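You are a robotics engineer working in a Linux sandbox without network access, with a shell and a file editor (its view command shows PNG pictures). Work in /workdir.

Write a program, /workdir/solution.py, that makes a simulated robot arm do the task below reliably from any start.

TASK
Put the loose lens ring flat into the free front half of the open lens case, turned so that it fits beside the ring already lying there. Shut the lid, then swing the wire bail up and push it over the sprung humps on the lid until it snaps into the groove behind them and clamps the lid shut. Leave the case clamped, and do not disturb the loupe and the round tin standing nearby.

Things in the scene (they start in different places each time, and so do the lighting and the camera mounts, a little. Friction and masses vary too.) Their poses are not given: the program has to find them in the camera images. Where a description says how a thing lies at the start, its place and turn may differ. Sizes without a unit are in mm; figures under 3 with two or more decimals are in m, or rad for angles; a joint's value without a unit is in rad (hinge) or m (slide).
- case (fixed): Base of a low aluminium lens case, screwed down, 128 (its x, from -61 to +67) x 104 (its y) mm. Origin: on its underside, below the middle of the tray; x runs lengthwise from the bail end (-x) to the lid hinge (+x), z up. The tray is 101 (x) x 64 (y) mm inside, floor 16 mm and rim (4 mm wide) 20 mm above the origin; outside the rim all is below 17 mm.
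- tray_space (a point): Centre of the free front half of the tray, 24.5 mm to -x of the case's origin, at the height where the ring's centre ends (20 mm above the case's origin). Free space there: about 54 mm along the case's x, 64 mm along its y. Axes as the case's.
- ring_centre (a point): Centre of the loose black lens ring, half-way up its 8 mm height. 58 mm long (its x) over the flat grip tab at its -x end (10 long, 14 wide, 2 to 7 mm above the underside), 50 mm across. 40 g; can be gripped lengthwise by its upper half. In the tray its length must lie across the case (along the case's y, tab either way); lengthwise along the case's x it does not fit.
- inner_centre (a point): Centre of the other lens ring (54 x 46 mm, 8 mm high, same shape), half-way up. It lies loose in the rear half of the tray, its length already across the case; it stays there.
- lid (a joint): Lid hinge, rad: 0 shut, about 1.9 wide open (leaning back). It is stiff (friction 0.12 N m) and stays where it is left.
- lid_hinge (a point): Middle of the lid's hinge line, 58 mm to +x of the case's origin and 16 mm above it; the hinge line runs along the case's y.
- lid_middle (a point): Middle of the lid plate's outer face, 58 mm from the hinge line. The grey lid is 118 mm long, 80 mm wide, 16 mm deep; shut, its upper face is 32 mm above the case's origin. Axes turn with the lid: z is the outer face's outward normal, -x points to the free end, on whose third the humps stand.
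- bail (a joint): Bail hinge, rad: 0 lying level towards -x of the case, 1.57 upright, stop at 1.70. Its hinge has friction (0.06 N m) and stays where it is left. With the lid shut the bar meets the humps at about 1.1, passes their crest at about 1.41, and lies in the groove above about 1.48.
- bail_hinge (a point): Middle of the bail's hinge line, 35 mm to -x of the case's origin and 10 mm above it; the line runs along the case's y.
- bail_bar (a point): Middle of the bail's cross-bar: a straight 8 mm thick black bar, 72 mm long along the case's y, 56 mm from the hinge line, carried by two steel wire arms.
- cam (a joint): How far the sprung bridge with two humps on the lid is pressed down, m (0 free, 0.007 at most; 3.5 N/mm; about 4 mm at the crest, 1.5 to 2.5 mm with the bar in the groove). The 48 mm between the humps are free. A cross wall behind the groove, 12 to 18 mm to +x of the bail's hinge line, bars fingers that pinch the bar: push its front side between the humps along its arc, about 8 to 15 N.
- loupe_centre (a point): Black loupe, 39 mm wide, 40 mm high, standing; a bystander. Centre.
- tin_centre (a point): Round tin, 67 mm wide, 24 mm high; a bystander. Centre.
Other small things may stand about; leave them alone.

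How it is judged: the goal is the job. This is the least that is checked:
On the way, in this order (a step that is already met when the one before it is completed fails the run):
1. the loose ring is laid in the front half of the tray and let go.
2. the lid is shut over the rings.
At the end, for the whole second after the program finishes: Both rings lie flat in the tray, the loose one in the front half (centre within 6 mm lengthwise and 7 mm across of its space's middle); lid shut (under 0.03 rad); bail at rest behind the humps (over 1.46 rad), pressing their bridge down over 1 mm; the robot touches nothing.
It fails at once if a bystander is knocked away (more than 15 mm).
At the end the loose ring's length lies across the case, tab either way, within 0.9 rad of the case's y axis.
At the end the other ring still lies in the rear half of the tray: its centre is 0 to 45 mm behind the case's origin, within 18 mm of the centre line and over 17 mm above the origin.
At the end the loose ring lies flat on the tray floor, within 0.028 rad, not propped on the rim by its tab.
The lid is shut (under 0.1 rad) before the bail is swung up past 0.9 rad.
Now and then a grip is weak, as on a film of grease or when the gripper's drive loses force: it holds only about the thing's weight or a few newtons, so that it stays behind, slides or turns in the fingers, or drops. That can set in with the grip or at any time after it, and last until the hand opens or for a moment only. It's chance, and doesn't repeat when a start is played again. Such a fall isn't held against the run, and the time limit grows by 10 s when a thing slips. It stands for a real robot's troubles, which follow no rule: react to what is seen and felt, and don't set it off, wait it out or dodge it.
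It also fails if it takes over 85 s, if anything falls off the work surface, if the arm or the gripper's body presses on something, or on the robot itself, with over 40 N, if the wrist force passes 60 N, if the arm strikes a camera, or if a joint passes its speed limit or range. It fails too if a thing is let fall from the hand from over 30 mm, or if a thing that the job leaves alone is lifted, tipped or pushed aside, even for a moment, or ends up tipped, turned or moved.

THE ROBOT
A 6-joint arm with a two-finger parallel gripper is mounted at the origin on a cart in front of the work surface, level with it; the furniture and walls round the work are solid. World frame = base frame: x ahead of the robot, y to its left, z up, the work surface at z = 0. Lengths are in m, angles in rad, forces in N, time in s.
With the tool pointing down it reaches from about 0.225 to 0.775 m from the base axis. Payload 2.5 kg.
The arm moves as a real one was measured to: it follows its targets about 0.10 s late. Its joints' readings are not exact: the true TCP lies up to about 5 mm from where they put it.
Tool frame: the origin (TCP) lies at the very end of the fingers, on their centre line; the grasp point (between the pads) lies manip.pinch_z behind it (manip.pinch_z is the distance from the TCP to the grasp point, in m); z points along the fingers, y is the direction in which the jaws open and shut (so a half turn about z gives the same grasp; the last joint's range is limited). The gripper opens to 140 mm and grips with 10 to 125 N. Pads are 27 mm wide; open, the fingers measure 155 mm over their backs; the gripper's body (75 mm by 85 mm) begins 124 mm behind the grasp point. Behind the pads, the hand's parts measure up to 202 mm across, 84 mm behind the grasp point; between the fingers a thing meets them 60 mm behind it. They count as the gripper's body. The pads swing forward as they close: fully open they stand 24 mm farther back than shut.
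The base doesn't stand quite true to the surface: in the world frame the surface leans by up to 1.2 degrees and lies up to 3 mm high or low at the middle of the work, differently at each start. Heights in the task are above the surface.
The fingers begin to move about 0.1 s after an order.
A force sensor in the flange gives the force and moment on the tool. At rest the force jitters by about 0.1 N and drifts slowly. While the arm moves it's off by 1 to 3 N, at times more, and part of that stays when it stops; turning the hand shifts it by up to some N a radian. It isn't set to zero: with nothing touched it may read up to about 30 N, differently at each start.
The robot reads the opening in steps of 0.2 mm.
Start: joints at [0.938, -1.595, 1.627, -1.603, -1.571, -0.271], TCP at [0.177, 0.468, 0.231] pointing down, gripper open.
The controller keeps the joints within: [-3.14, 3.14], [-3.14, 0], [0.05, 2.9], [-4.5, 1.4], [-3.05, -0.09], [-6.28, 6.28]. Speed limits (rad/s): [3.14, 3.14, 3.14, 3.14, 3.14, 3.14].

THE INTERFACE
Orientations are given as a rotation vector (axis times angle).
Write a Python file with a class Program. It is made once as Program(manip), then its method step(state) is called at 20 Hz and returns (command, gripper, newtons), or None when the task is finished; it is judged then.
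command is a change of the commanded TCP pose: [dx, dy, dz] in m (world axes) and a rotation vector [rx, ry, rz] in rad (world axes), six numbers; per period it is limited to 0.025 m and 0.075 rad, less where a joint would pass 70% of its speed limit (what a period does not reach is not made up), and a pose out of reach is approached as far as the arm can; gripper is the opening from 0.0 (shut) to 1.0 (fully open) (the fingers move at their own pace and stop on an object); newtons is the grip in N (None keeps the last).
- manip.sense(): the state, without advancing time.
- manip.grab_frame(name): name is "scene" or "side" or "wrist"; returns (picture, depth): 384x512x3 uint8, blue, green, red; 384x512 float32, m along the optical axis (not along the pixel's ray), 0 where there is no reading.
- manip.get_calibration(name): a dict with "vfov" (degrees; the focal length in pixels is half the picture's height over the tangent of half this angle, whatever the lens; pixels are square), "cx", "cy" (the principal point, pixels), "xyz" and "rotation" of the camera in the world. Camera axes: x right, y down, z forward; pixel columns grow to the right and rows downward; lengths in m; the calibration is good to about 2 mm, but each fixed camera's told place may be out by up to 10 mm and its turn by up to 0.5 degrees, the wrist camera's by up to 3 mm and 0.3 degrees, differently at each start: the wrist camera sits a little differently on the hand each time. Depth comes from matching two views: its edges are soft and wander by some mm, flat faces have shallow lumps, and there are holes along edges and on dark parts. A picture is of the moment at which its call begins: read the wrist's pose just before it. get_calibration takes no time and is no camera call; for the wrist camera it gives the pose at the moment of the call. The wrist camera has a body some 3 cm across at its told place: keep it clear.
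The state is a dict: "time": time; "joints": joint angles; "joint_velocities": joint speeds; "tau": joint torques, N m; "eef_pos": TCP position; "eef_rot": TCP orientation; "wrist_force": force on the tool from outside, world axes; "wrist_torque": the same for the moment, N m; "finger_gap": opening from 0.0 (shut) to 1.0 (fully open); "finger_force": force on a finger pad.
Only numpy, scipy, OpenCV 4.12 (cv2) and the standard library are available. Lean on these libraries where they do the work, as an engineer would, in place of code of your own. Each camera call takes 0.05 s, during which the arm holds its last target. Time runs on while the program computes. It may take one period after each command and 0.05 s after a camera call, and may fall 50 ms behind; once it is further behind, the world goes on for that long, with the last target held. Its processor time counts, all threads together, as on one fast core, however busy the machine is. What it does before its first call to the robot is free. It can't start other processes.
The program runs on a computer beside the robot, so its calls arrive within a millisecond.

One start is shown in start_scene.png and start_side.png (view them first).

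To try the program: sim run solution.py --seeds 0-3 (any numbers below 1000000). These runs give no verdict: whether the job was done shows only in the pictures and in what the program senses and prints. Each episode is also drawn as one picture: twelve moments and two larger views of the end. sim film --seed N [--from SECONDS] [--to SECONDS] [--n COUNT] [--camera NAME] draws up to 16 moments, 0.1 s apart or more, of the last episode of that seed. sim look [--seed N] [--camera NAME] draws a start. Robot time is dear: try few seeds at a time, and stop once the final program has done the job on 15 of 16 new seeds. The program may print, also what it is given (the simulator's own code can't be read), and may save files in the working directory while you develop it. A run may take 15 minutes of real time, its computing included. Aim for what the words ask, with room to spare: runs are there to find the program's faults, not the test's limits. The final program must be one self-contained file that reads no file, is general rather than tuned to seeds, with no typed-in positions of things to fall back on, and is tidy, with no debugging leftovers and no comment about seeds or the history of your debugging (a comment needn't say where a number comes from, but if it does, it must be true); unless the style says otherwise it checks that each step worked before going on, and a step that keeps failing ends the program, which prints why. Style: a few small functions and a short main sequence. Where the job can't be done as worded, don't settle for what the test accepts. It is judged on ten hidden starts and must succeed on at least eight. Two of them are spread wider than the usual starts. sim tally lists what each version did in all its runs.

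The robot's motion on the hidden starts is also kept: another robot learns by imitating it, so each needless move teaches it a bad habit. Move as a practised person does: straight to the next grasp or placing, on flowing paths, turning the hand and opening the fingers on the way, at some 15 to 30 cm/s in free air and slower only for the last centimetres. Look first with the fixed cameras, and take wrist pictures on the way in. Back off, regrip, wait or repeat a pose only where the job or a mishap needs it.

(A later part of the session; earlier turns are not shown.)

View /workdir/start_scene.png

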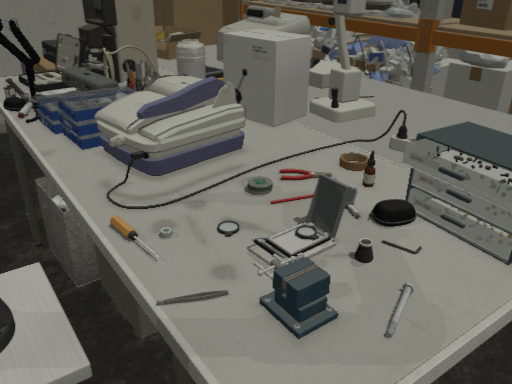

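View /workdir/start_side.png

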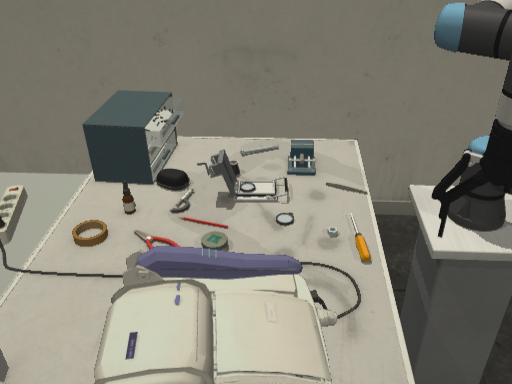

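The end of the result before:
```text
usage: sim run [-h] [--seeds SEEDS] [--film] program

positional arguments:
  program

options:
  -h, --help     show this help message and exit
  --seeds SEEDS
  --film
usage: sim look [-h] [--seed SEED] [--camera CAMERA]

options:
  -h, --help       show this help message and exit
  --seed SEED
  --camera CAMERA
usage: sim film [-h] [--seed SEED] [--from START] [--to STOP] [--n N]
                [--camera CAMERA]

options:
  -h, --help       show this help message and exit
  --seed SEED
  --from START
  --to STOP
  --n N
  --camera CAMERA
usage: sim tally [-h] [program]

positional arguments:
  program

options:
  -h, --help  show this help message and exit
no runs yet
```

```bash
cd /workdir; mkdir -p dev data; cat > dev/cap.py <<'E'
import numpy as np, pickle, time, os
class Program:
    def __init__(s, m):
        s.m=m
    def step(s, st):
        d={'state':st,'pinch':s.m.pinch_z}
        for n in ('scene','side','wrist'):
            d[n]=(s.m.get_calibration(n),)+tuple(s.m.grab_frame(n))
            print(n,d[n][0])
        print(st, s.m.pinch_z, [a for a in dir(s.m) if a[0]!='_'])
        k=len([f for f in os.listdir('/workdir/data') if f.startswith('cap')])
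        pickle.dump(d,open('/workdir/data/cap_%d_%d.pkl'%(k,os.getpid()),'wb'))
        return None
E
time sim run dev/cap.py --seeds 0-0; ls data pics
```

```text
seed 0: ran (1.45 s)
  peaks (forces smoothed over 0.04 s; joint_speed as a share of its limit): {'wrist_N': 0.02, 'joint_speed': 0.0}
  printed:
    scene {'vfov': 45.51614743870149, 'cx': 261.9757377556422, 'cy': 190.64052539709513, 'xyz': array([ 0.04537796, -0.74881037,  0.51813403]), 'rotation': array([-1.92250233,  0.64349332, -0.35552645])}
    side {'vfov': 43.3253748036014, 'cx': 258.4360346204893, 'cy': 192.2358704243981, 'xyz': array([0.4964715 , 1.13606264, 0.80301872]), 'rotation': array([-0.09274053,  2.7288442 , -1.46705793])}
    wrist {'vfov': 59.3634585021307, 'cx': 255.3286026556996, 'cy': 194.49380825591004, 'xyz': array([0.20643518, 0.53005059, 0.45564185]), 'rotation': array([ 2.88871034, -0.52716415, -0.05525943])}
    {'time': 0.0, 'joints': array([ 0.937692, -1.5945  ,  1.6272  , -1.6035  , -1.5708  , -0.271308]), 'joint_velocities': array([ 1.46921423e-03, -7.50580592e-04, -2.11645150e-03, -1.40692230e-03,
           -1.39896206e-03, -5.28000397e-05]), 'tau': array([-5.36059517e-03, -2.29928426e+01, -2.36801662e+01, -2.64604241e+00,
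           -2.12214498e-02,  9.31794427e-03]), 'eef_pos': array([0.17697987, 0.46763937, 0.23119886]), 'eef_rot': array([2.58485777e+00, 1.78552526e+00, 7.33962403e-06]), 'wrist_force': array([  7.12295725,  13.53652092, -22.66386059]), 'wrist_torque': array([ 0.33105485, -0.41757885, -0.14467254]), 'finger_force': 0.0, 'finger_gap': 0.9994285714285712} 0.0188 ['IKError', 'get_calibration', 'grab_frame', 'pinch_z', 'sense']
1 run
data:
cap_0_914.pkl

pics:

real	0m20.022s
user	0m0.071s
sys	0m0.028s
```

```bash
cd /workdir; sim run dev/cap.py --seeds 1-7 | grep -E "^seed|scene|side"; ls data pics; sim look --seed 0; ls pics
```

```text
seed 1: ran (1.45 s)
    scene {'vfov': 45.51614743870149, 'cx': 261.9757377556422, 'cy': 190.64052539709513, 'xyz': array([ 0.07183594, -0.72286481,  0.53228168]), 'rotation': array([-1.94823997,  0.63418842, -0.37226948])}
    side {'vfov': 43.3253748036014, 'cx': 258.4360346204893, 'cy': 192.2358704243981, 'xyz': array([0.527339  , 1.15039989, 0.81161072]), 'rotation': array([-0.08417202,  2.75382977, -1.47701562])}
seed 2: ran (1.45 s)
    scene {'vfov': 45.51614743870149, 'cx': 261.9757377556422, 'cy': 190.64052539709513, 'xyz': array([ 0.03741121, -0.74731206,  0.5152092 ]), 'rotation': array([-1.93837744,  0.61554883, -0.38561099])}
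    side {'vfov': 43.3253748036014, 'cx': 258.4360346204893, 'cy': 192.2358704243981, 'xyz': array([0.51721054, 1.13561695, 0.82194775]), 'rotation': array([-0.07446093,  2.73170077, -1.43187912])}
seed 3: ran (1.45 s)
    scene {'vfov': 45.51614743870149, 'cx': 261.9757377556422, 'cy': 190.64052539709513, 'xyz': array([ 0.03970906, -0.73050845,  0.51552329]), 'rotation': array([-1.94896876,  0.56121682, -0.4114976 ])}
    side {'vfov': 43.3253748036014, 'cx': 258.4360346204893, 'cy': 192.2358704243981, 'xyz': array([0.47972862, 1.14161276, 0.80685695]), 'rotation': array([-0.14633896,  2.72869458, -1.44987454])}
seed 4: ran (1.45 s)
    scene {'vfov': 45.51614743870149, 'cx': 261.9757377556422, 'cy': 190.64052539709513, 'xyz': array([ 0.06269721, -0.71593704,  0.56002904]), 'rotation': array([-1.98420788,  0.63640546, -0.37358792])}
    side {'vfov': 43.3253748036014, 'cx': 258.4360346204893, 'cy': 192.2358704243981, 'xyz': array([0.51228087, 1.15227255, 0.81251774]), 'rotation': array([-0.17408449,  2.73826408, -1.49273921])}
seed 5: ran (1.45 s)
    scene {'vfov': 45.51614743870149, 'cx': 261.9757377556422, 'cy': 190.64052539709513, 'xyz': array([ 0.05419605, -0.72168299,  0.50991098]), 'rotation': array([-1.90404599,  0.64037728, -0.38430822])}
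    side {'vfov': 43.3253748036014, 'cx': 258.4360346204893, 'cy': 192.2358704243981, 'xyz': array([0.52294679, 1.12502628, 0.81774733]), 'rotation': array([-0.05047772,  2.75458943, -1.42803156])}
seed 6: ran (1.45 s)
    scene {'vfov': 45.51614743870149, 'cx': 261.9757377556422, 'cy': 190.64052539709513, 'xyz': array([ 0.07175896, -0.71367731,  0.55607319]), 'rotation': array([-1.94752654,  0.64521806, -0.35780615])}
    side {'vfov': 43.3253748036014, 'cx': 258.4360346204893, 'cy': 192.2358704243981, 'xyz': array([0.50909332, 1.1407762 , 0.82296179]), 'rotation': array([-0.11865493,  2.7575538 , -1.44093164])}
seed 7: ran (1.45 s)
    scene {'vfov': 45.51614743870149, 'cx': 261.9757377556422, 'cy': 190.64052539709513, 'xyz': array([ 0.02540809, -0.74131749,  0.50194486]), 'rotation': array([-1.88925123,  0.64945052, -0.40257952])}
    side {'vfov': 43.3253748036014, 'cx': 258.4360346204893, 'cy': 192.2358704243981, 'xyz': array([0.48957462, 1.11524889, 0.80277649]), 'rotation': array([-0.14109244,  2.73303679, -1.46065535])}
data:
cap_0_914.pkl
cap_1_944.pkl
cap_2_950.pkl
cap_3_947.pkl
cap_4_946.pkl
cap_5_977.pkl
cap_6_980.pkl
cap_7_983.pkl

pics:
picture: /workdir/pics/look_1.png
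look_1.png
```

```bash
cd /workdir; cat > dev/lib.py <<'E'
import numpy as np, pickle, glob, cv2
from scipy.spatial.transform import Rotation as Rot
def cloud(c,depth):
    f=192/np.tan(np.radians(c['vfov'])/2)
    v,u=np.mgrid[:384,:512]
    P=np.dstack([(u-c['cx'])/f*depth,(v-c['cy'])/f*depth,depth])
    return P@Rot.from_rotvec(c['rotation']).as_matrix().T+c['xyz']
def project(c,P):
    f=192/np.tan(np.radians(c['vfov'])/2)
    Q=(P-c['xyz'])@Rot.from_rotvec(c['rotation']).as_matrix()
    return np.stack([Q[...,0]/Q[...,2]*f+c['cx'],Q[...,1]/Q[...,2]*f+c['cy']],-1)
def ortho(c,img,z,x0,x1,y0,y1,res):
    X,Y=np.meshgrid(np.arange(x0,x1,res),np.arange(y1,y0,-res))
    uv=project(c,np.dstack([X,Y,X*0+z])).astype(np.float32)
    return cv2.remap(img,uv[...,0],uv[...,1],cv2.INTER_CUBIC)
E
cat > dev/v.py <<'E'
from lib import *
import os
xs=[0.04537796,0.07183594,0.03741121,0.03970906,0.06269721,0.05419605,0.07175896,0.02540809]
for f in glob.glob('data/cap_*'):
    d=pickle.load(open(f,'rb')); k=int(np.argmin(abs(np.array(xs)-d['scene'][0]['xyz'][0]))); os.rename(f,'data/s%d.pkl'%k)
D=[pickle.load(open('data/s%d.pkl'%k,'rb')) for k in range(8)]
for n in('scene','side'):
    im=[d[n][1] for d in D]
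    cv2.imwrite('pics/%s.png'%n,np.vstack([np.hstack(im[:3]),np.hstack(im[3:6]),np.hstack(im[6:]+[D[0]['wrist'][1]])]))
E
python3 dev/v.py
```

View /workdir/pics/scene.png

View /workdir/pics/side.png

View /workdir/pics/look_1.png

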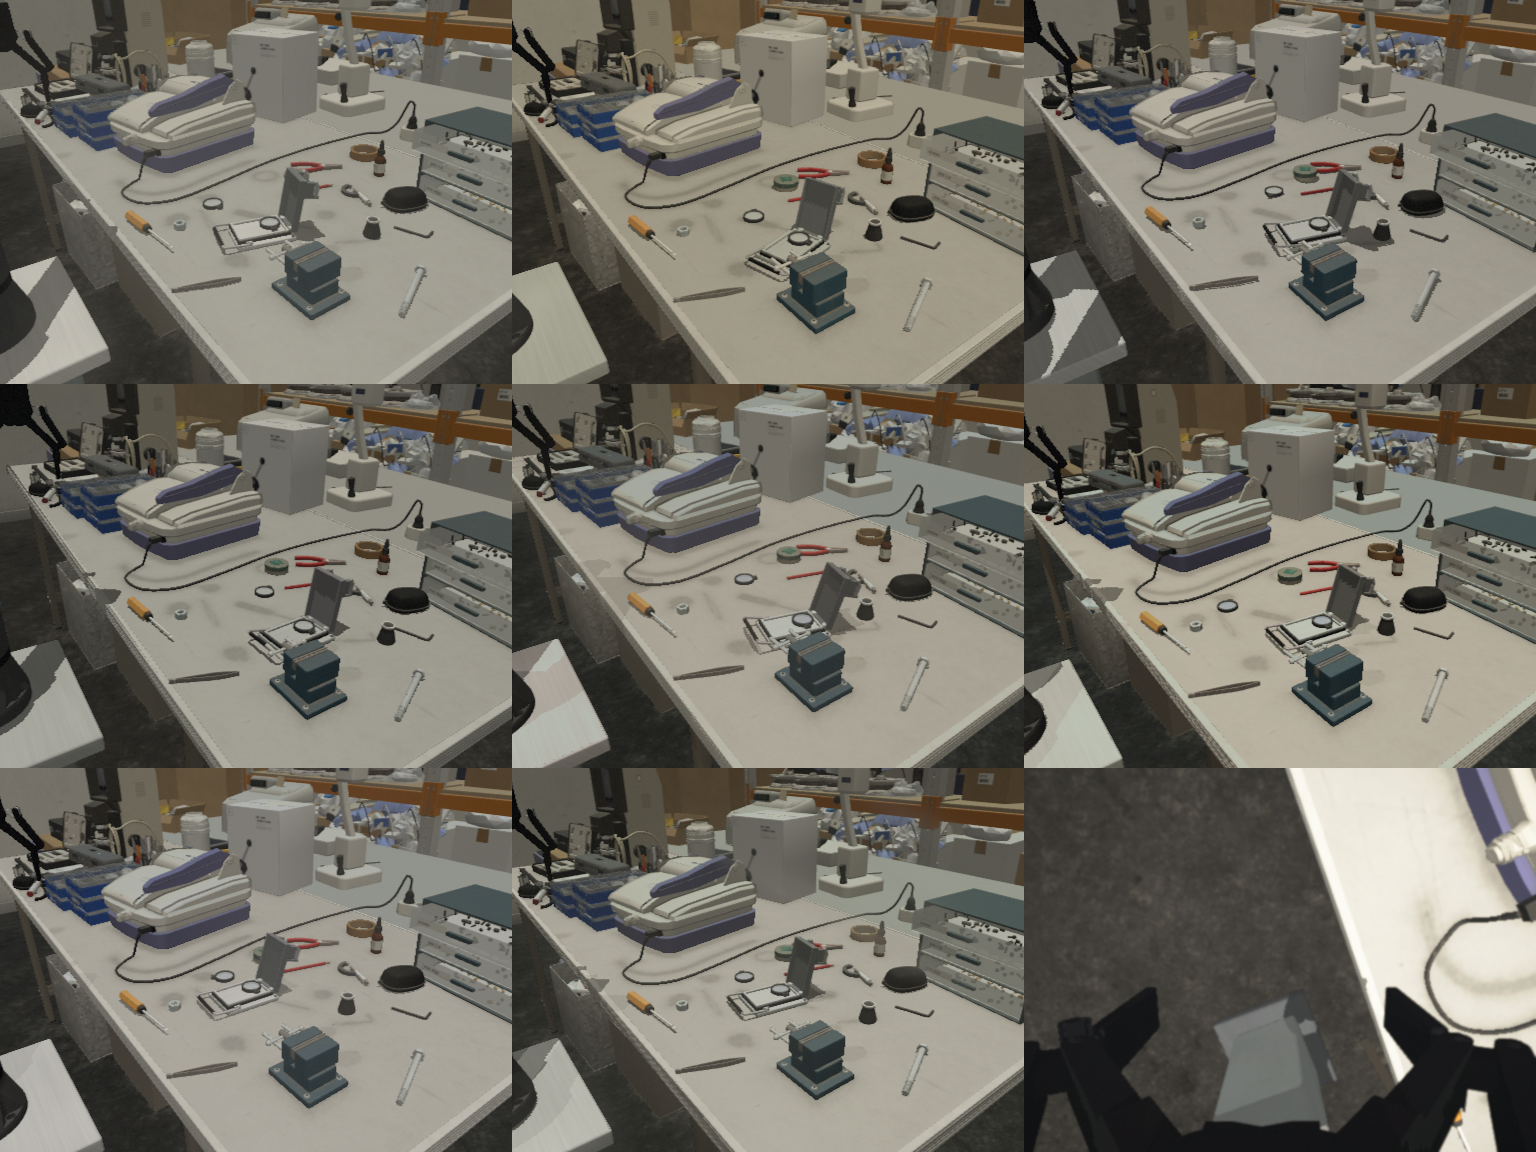

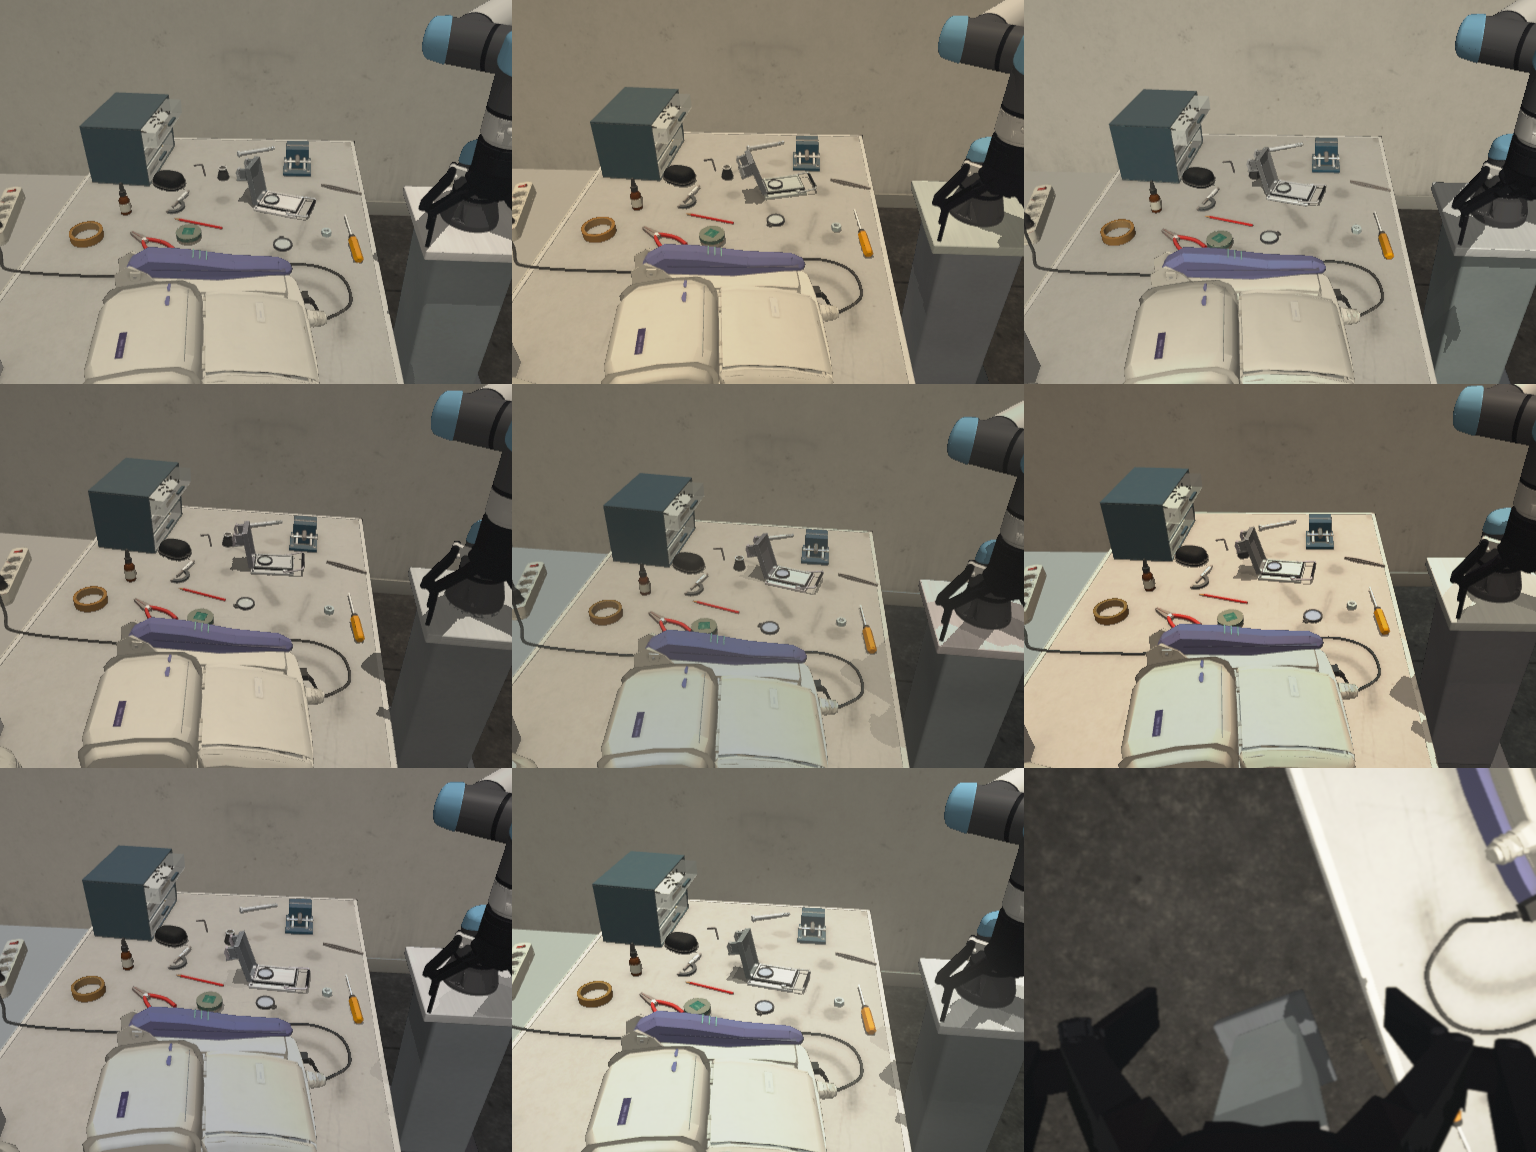

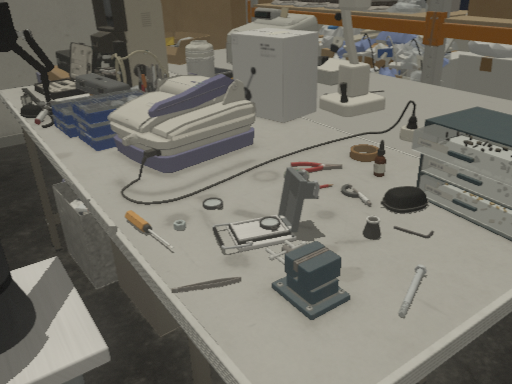

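```bash
cd /workdir; cat > dev/v2.py <<'E'
from lib import *
D=[pickle.load(open('data/s%d.pkl'%k,'rb')) for k in range(8)]
rows=[]
for d in D[:4]:
    r=[]
    for n in('scene','side'):
        c,im,dp=d[n]
        r.append(ortho(c,im,0.004,0.25,0.85,-0.3,0.3,0.0015))
        P=cloud(c,dp)[dp>0]
        H=np.full((400,400),-0.02); i=((0.3-P[:,1])/.003).astype(int);j=((P[:,0]-.25)/.003).astype(int)
        H=np.full((200,200),-0.02);ok=(i>=0)&(i<200)&(j>=0)&(j<200)
        np.maximum.at(H,(i[ok],j[ok]),P[ok,2])
        r.append(cv2.resize(cv2.applyColorMap(np.clip((H+.02)/.16*255,0,255).astype(np.uint8),cv2.COLORMAP_TURBO),(400,400),interpolation=0))
    rows.append(np.hstack([x[:400,:400] for x in r]))
cv2.imwrite('pics/o.png',np.vstack(rows))
c=D[0]['wrist'][0];s=D[0]['state']
R=Rot.from_rotvec(s['eef_rot']);print(R.as_matrix());print(R.inv().apply(c['xyz']-s['eef_pos']),(R.inv()*Rot.from_rotvec(c['rotation'])).as_matrix())
E
python3 dev/v2.py
```

View /workdir/pics/o.png

```text
[[ 3.53954841e-01  9.35262514e-01  5.13457145e-06]
 [ 9.35262514e-01 -3.53954841e-01  7.88065671e-07]
 [ 2.55445470e-06  4.52323254e-06 -1.00000000e+00]]
[ 0.0687973   0.00545871 -0.22444279] [[ 7.71109636e-04 -9.78429690e-01 -2.06578669e-01]
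 [ 9.99999691e-01  7.85977639e-04  1.00956231e-05]
 [ 1.52488357e-04 -2.06578613e-01  9.78429994e-01]]
```

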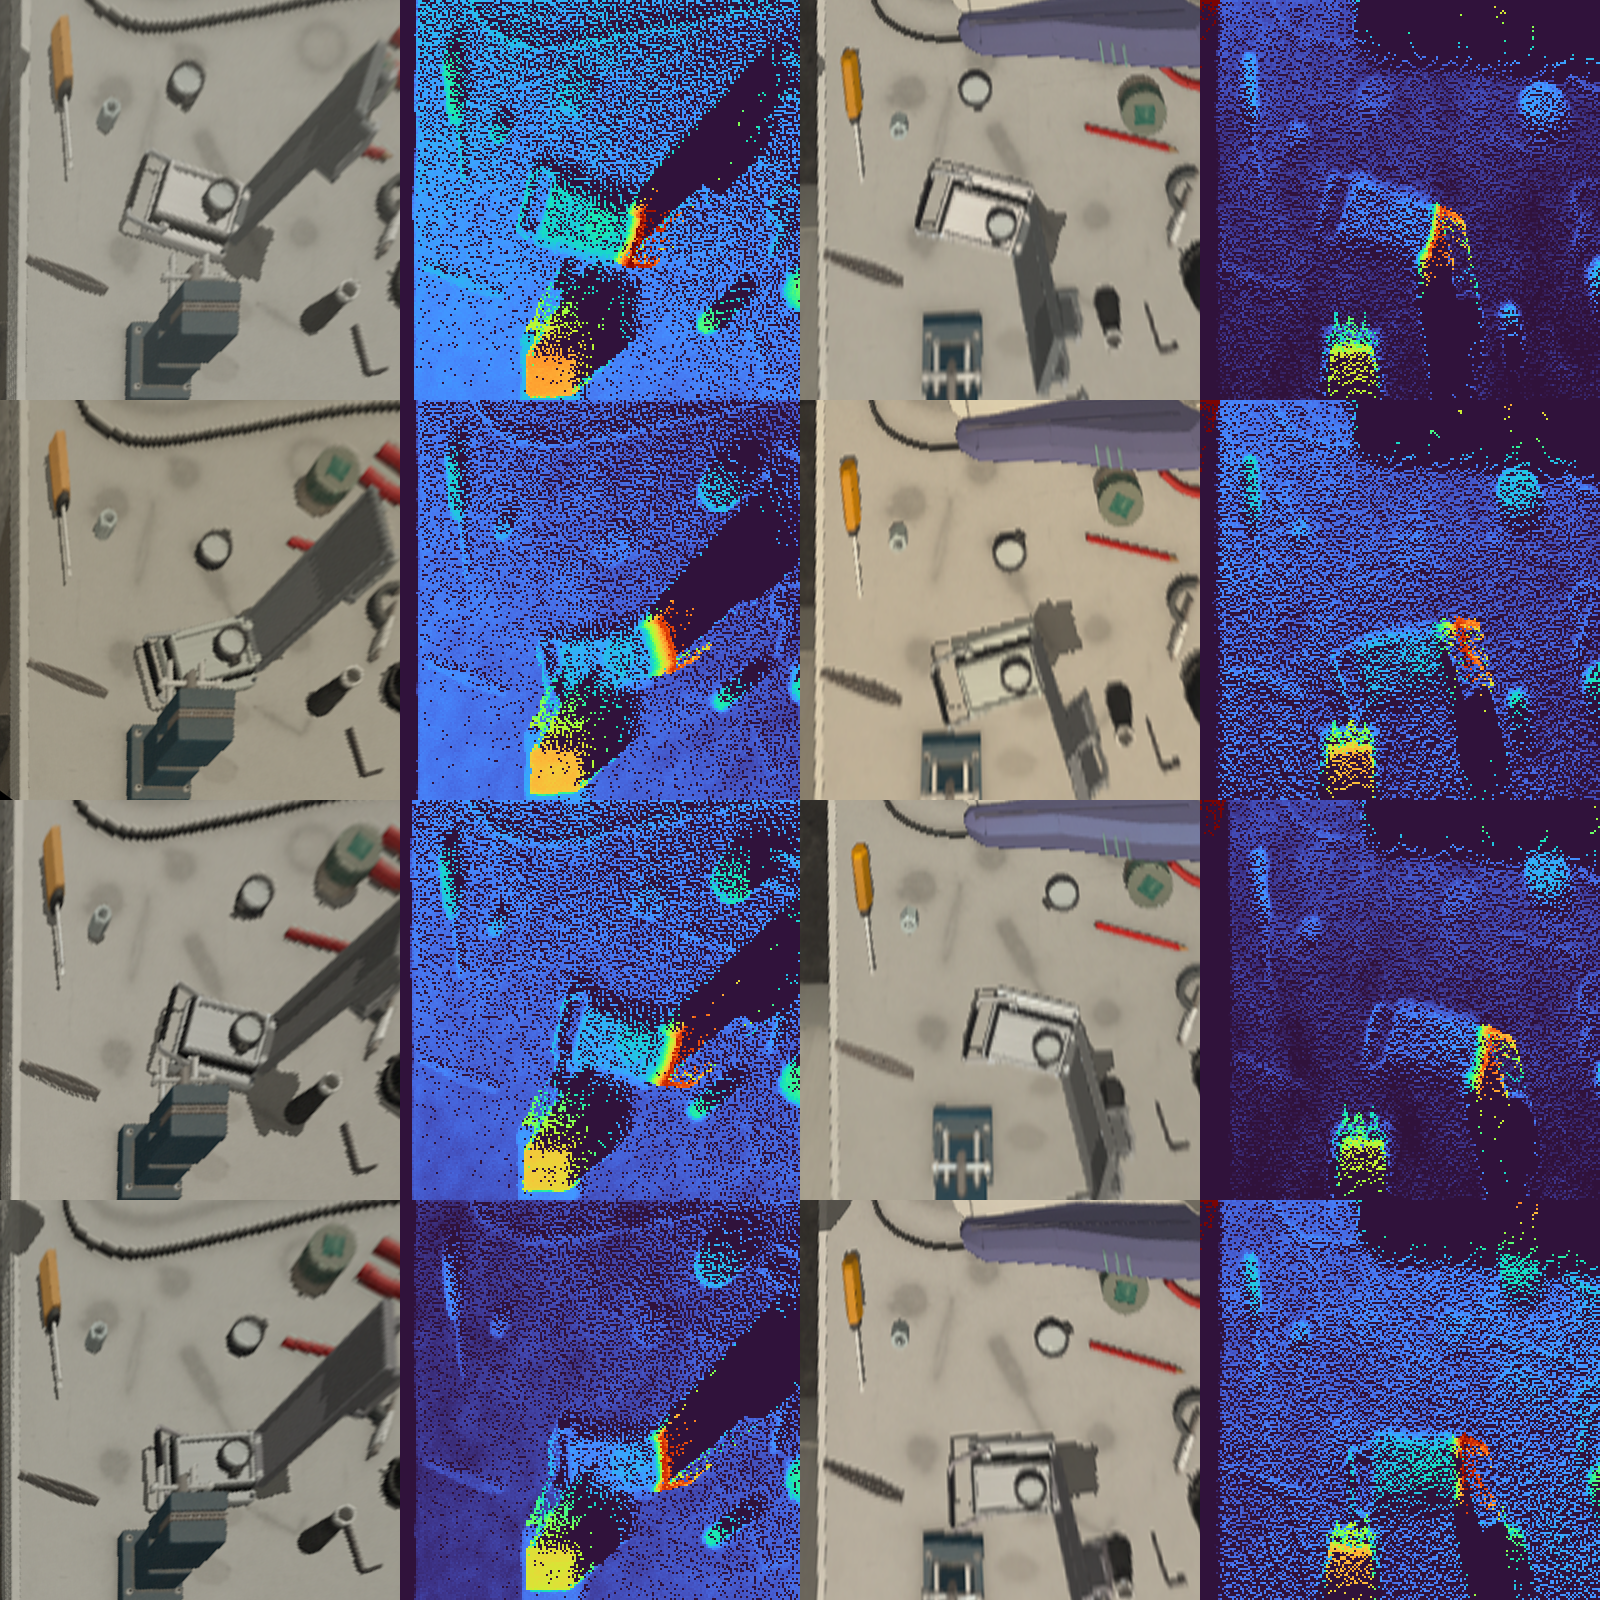

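```bash
cd /workdir; cat > dev/cap2.py <<'E'
import numpy as np, pickle, time, os
from scipy.spatial.transform import Rotation as Rot
def down(yaw,tilt=0): return Rot.from_euler('z',yaw)*Rot.from_euler('y',tilt)*Rot.from_euler('x',np.pi)
class Program:
    def __init__(s, m):
        s.m=m; s.g=s.main(); s.log=[]; s.fr=[]
    def step(s, st):
        s.st=st
        return next(s.g,None)
    def go(s,p,R,g,T):
        p0,R0=s.p,s.R; n=int(T*20); rv=(R*R0.inv()).as_rotvec()
        for i in range(1,n+7):
            t=min(i/n,1);t=t*t*(3-2*t)
            q=p0+(np.array(p)-p0)*t; Q=Rot.from_rotvec(rv*t)*R0
            c=np.r_[q-s.p,(Q*s.R.inv()).as_rotvec()]; s.p,s.R=q,Q
            s.log.append((s.st,q,Q.as_rotvec(),g))
            yield c,g,20
    def snap(s):
        st=s.m.sense();c=s.m.get_calibration('wrist'); s.fr.append((st,c)+tuple(s.m.grab_frame('wrist')))
        print(st['time'],st['eef_pos']-s.p,st['finger_gap'])
    def main(s):
        s.p=s.st['eef_pos'];s.R=Rot.from_rotvec(s.st['eef_rot'])
        s.snap()
        yield from s.go([.48,.2,.2],down(0.2),.6,2); s.snap()
        yield from s.go([.515,.16,.06],down(0.),.55,1); s.snap()
        yield from s.go([.51,0,.12],down(-.33),.42,1.2); s.snap()
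        yield from s.go([.51,0,.05],down(-.33),.42,.8); s.snap()
        yield from s.go([.47,0.0,.1],down(-.33+1.57),0,1.6); s.snap()
        yield from s.go([.60,-0.03,.17],down(-.33+1.57),0.2,1.6); s.snap()
        yield from s.go([.62,-0.0,.17],down(-.33+1.57,.6),0.,1.2); s.snap()
        yield from s.go([.72,-0.08,.17],down(-.33,.5),1,2.); s.snap()
        pickle.dump((s.log,s.fr),open('/workdir/data/w0.pkl','wb'))
E
sim run dev/cap2.py --seeds 0-0; cat > dev/v3.py <<'E'
from lib import *
log,fr=pickle.load(open('data/w0.pkl','rb'))
im=[f[2] for f in fr]
cv2.imwrite('pics/w.png',np.vstack([np.hstack(im[i:i+3]) for i in(0,3,6)]))
im=[cv2.applyColorMap(np.clip((cloud(f[1],f[3])[...,2]+.01)/(.05 if i<5 else .16)*255,0,255).astype(np.uint8),cv2.COLORMAP_TURBO)*(f[3]>0)[...,None].astype(np.uint8) for i,f in enumerate(fr)]
cv2.imwrite('pics/wd.png',np.vstack([np.hstack(im[i:i+3]) for i in(0,3,6)]))
E
python3 dev/v3.py
```

View /workdir/pics/w.png

View /workdir/pics/wd.png

```text
seed 0: ran (15.55 s)
  peaks (forces smoothed over 0.04 s; joint_speed as a share of its limit): {'wrist_N': 1.33, 'joint_speed': 0.68}
  printed:
    0.0 [0. 0. 0.] 0.9994285714285712
    2.35 [-4.30769101e-06 -6.94322827e-06 -1.04168714e-05] 0.5996571428571428
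    3.7 [-1.19917411e-05 -4.13406502e-06 -1.50590320e-05] 0.5496857142857142
    5.25 [-1.92127427e-06 -9.88232250e-06  6.54917648e-07] 0.4194571428571428
    6.4 [-1.52069179e-05 -1.44390116e-07 -8.12777730e-06] 0.4194571428571428
    8.35 [-1.26931292e-06 -2.74780096e-07  1.76267785e-06] 0.0
    10.3 [-1.02127967e-05 -2.19004470e-08 -1.56846116e-05] 0.19988571428571428
    11.85 [ 2.52222316e-06  2.41319077e-05 -2.91449567e-05] 0.0
    14.2 [-0.03730602  0.00245396 -0.01675575] 0.9994285714285712
seed 0 drawn, picture: /workdir/pics/film_9_0.png
1 run
```

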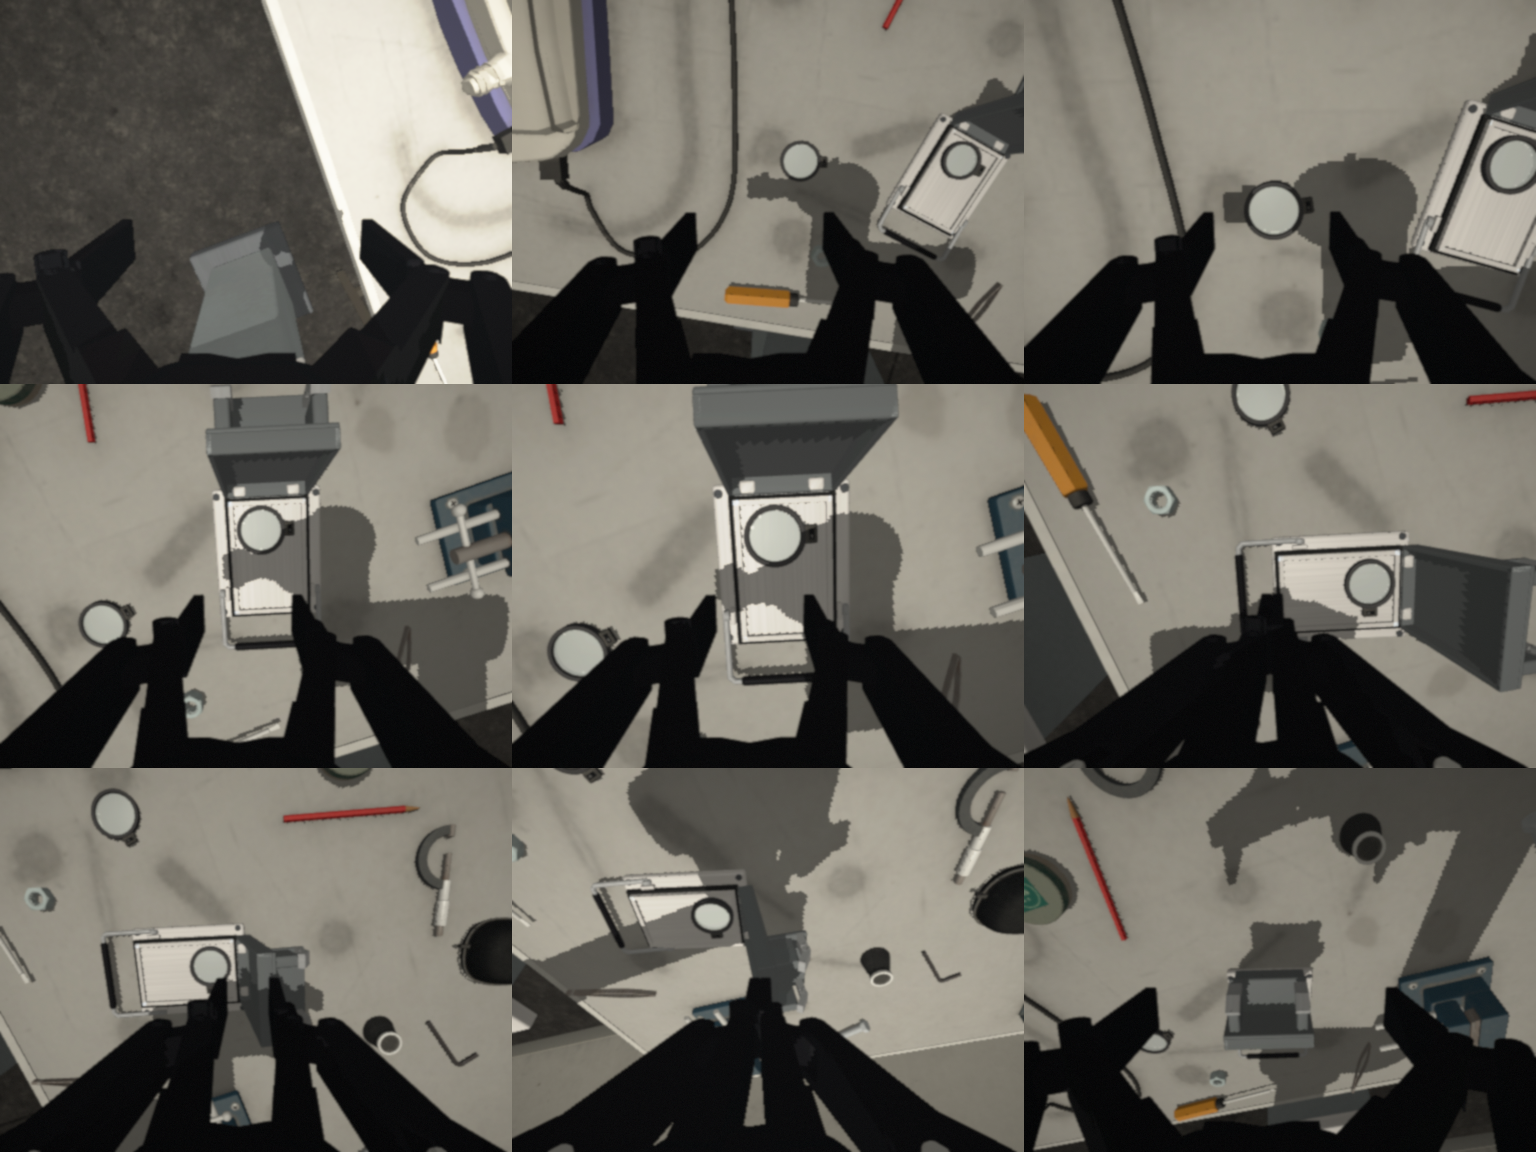

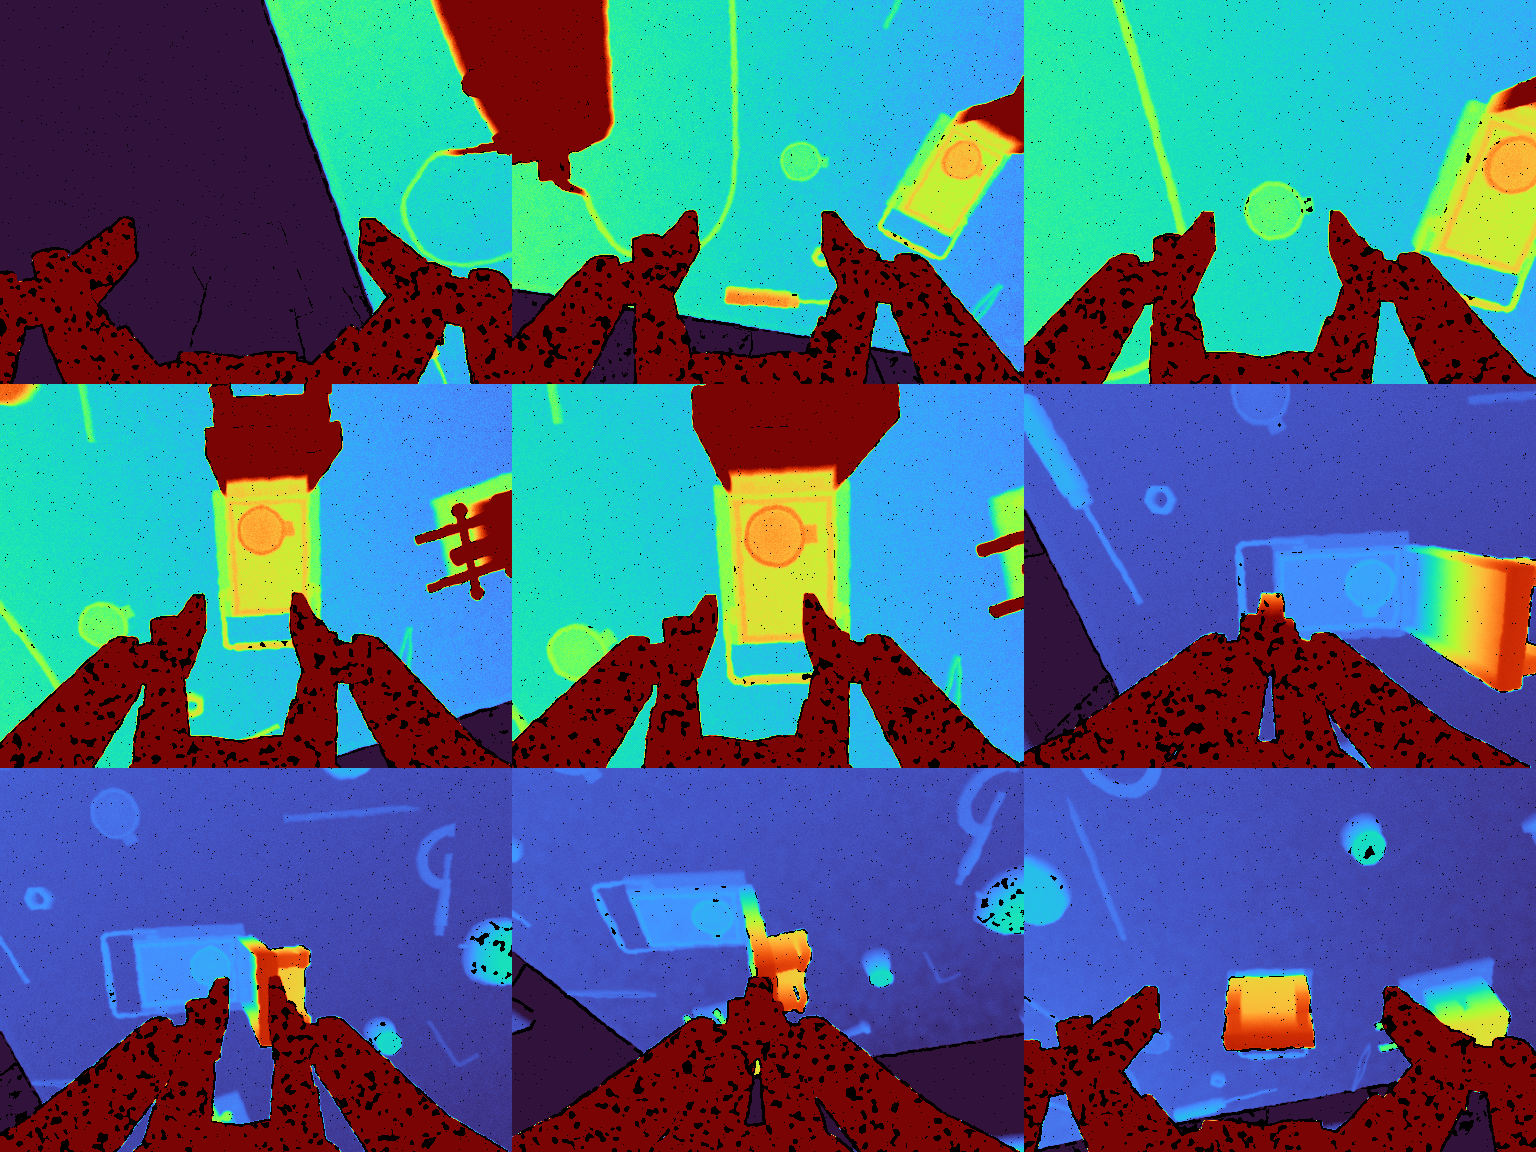

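```bash
cd /workdir; cat > dev/v4.py <<'E'
from lib import *
log,fr=pickle.load(open('data/w0.pkl','rb'))
def z(i,x0,y0,w,h,k,g=1):
    im=(255*(fr[i][2]/255.)**g).astype(np.uint8)
    return cv2.resize(im[y0:y0+h,x0:x0+w],None,fx=k,fy=k,interpolation=cv2.INTER_CUBIC)
a=z(4,160,80,200,240,4,.7); b=z(2,170,150,200,120,4,.7); c=z(8,150,170,200,120,4,.7)
d=z(7,170,130,200,120,4,.7); e=z(6,170,150,200,120,4,.7)
cv2.imwrite('pics/z.png',np.hstack([a,np.vstack([b,c]),np.vstack([d,e])]))
for i in range(1,9):
    st,c,im,dp=fr[i];P=cloud(c,dp)[dp>0]
    Q=P[(abs(P[:,2])<.015)]
    for t in(.008,.004,.002,.0015):
        A=np.c_[Q[:,0]-.53,Q[:,1],np.ones(len(Q))]
        if t==.008:k=np.ones(len(Q),bool)
        w=np.linalg.lstsq(A[k],Q[k,2],rcond=None)[0];r=Q[:,2]-A@w;k=abs(r)<t
    print(i,w.round(4),r[k].std())
for st,q,Q,g in log[:50:2]: print(round(st['time'],2),(q-st['eef_pos']).round(4),st['wrist_force'].round(1),round(st['finger_gap'],3))
E
python3 dev/v4.py
```

View /workdir/pics/z.png

View /workdir/pics/film_9_0.png

```text
1 [-0.0023  0.0165  0.0017] 0.0006973222483512107
2 [-0.0012  0.0167  0.0025] 0.0006392050513911984
3 [0.0005 0.0166 0.0031] 0.0006639271177905497
4 [0.0005 0.0166 0.0033] 0.0006378493275521021
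5 [-0.0045  0.0125  0.0029] 0.0006639415506332625
6 [-0.0041  0.0125  0.0035] 0.0006894281032982709
7 [-0.0059  0.0135  0.0046] 0.0006633508965147548
8 [0.0016 0.0179 0.0048] 0.0006619842013651247
0.0 [ 0.0006 -0.0005 -0.0001] [  7.1  13.5 -22.7] 0.999
0.15 [ 0.0045 -0.004  -0.0005] [  6.6  14.2 -22.6] 0.999
0.25 [ 0.0098 -0.0087 -0.001 ] [  6.6  14.3 -23.2] 0.84
0.35 [ 0.0148 -0.013  -0.0015] [  6.6  15.8 -22. ] 0.662
0.45 [ 0.0191 -0.0169 -0.002 ] [  7.2  14.1 -22. ] 0.6
0.55 [ 0.0227 -0.0202 -0.0024] [  7.2  14.4 -24.1] 0.6
0.65 [ 0.0257 -0.0229 -0.0027] [  7.5  15.1 -22.4] 0.6
0.75 [ 0.0281 -0.0251 -0.0029] [  6.7  12.5 -21.8] 0.6
0.85 [ 0.0298 -0.0267 -0.0031] [  9.6  11.8 -22.5] 0.6
0.95 [ 0.031  -0.0277 -0.0032] [  9.   11.6 -23.6] 0.6
1.05 [ 0.0314 -0.0282 -0.0034] [ 10.5  12.5 -22.5] 0.6
1.15 [ 0.0314 -0.0281 -0.0033] [ 11.8  11.8 -22.9] 0.6
1.25 [ 0.0306 -0.0274 -0.0032] [ 11.2  11.2 -22.6] 0.6
1.35 [ 0.0292 -0.0262 -0.0031] [ 11.5  11.7 -24.6] 0.6
1.45 [ 0.0272 -0.0244 -0.0028] [ 12.5   8.8 -23. ] 0.6
1.55 [ 0.0246 -0.022  -0.0026] [ 12.9  10.5 -22.7] 0.6
1.65 [ 0.0213 -0.019  -0.0022] [ 14.   10.2 -22.2] 0.6
1.75 [ 0.0174 -0.0155 -0.0018] [ 13.7   9.6 -23.6] 0.6
1.85 [ 0.0128 -0.0114 -0.0013] [ 14.8   8.1 -23.4] 0.6
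1.95 [ 0.0076 -0.0067 -0.0007] [ 15.3   8.2 -23.3] 0.6
2.05 [ 0.0024 -0.002  -0.0002] [ 15.1   7.6 -23. ] 0.6
2.15 [ 0.0003 -0.0002  0.    ] [ 13.7   8.4 -23.7] 0.6
2.25 [0. 0. 0.] [ 13.4   8.5 -23.3] 0.6
2.35 [ 0.0003 -0.0003 -0.001 ] [ 13.5   8.3 -23. ] 0.6
2.5 [ 0.0019 -0.0023 -0.0079] [ 13.3   8.3 -22.6] 0.6
```

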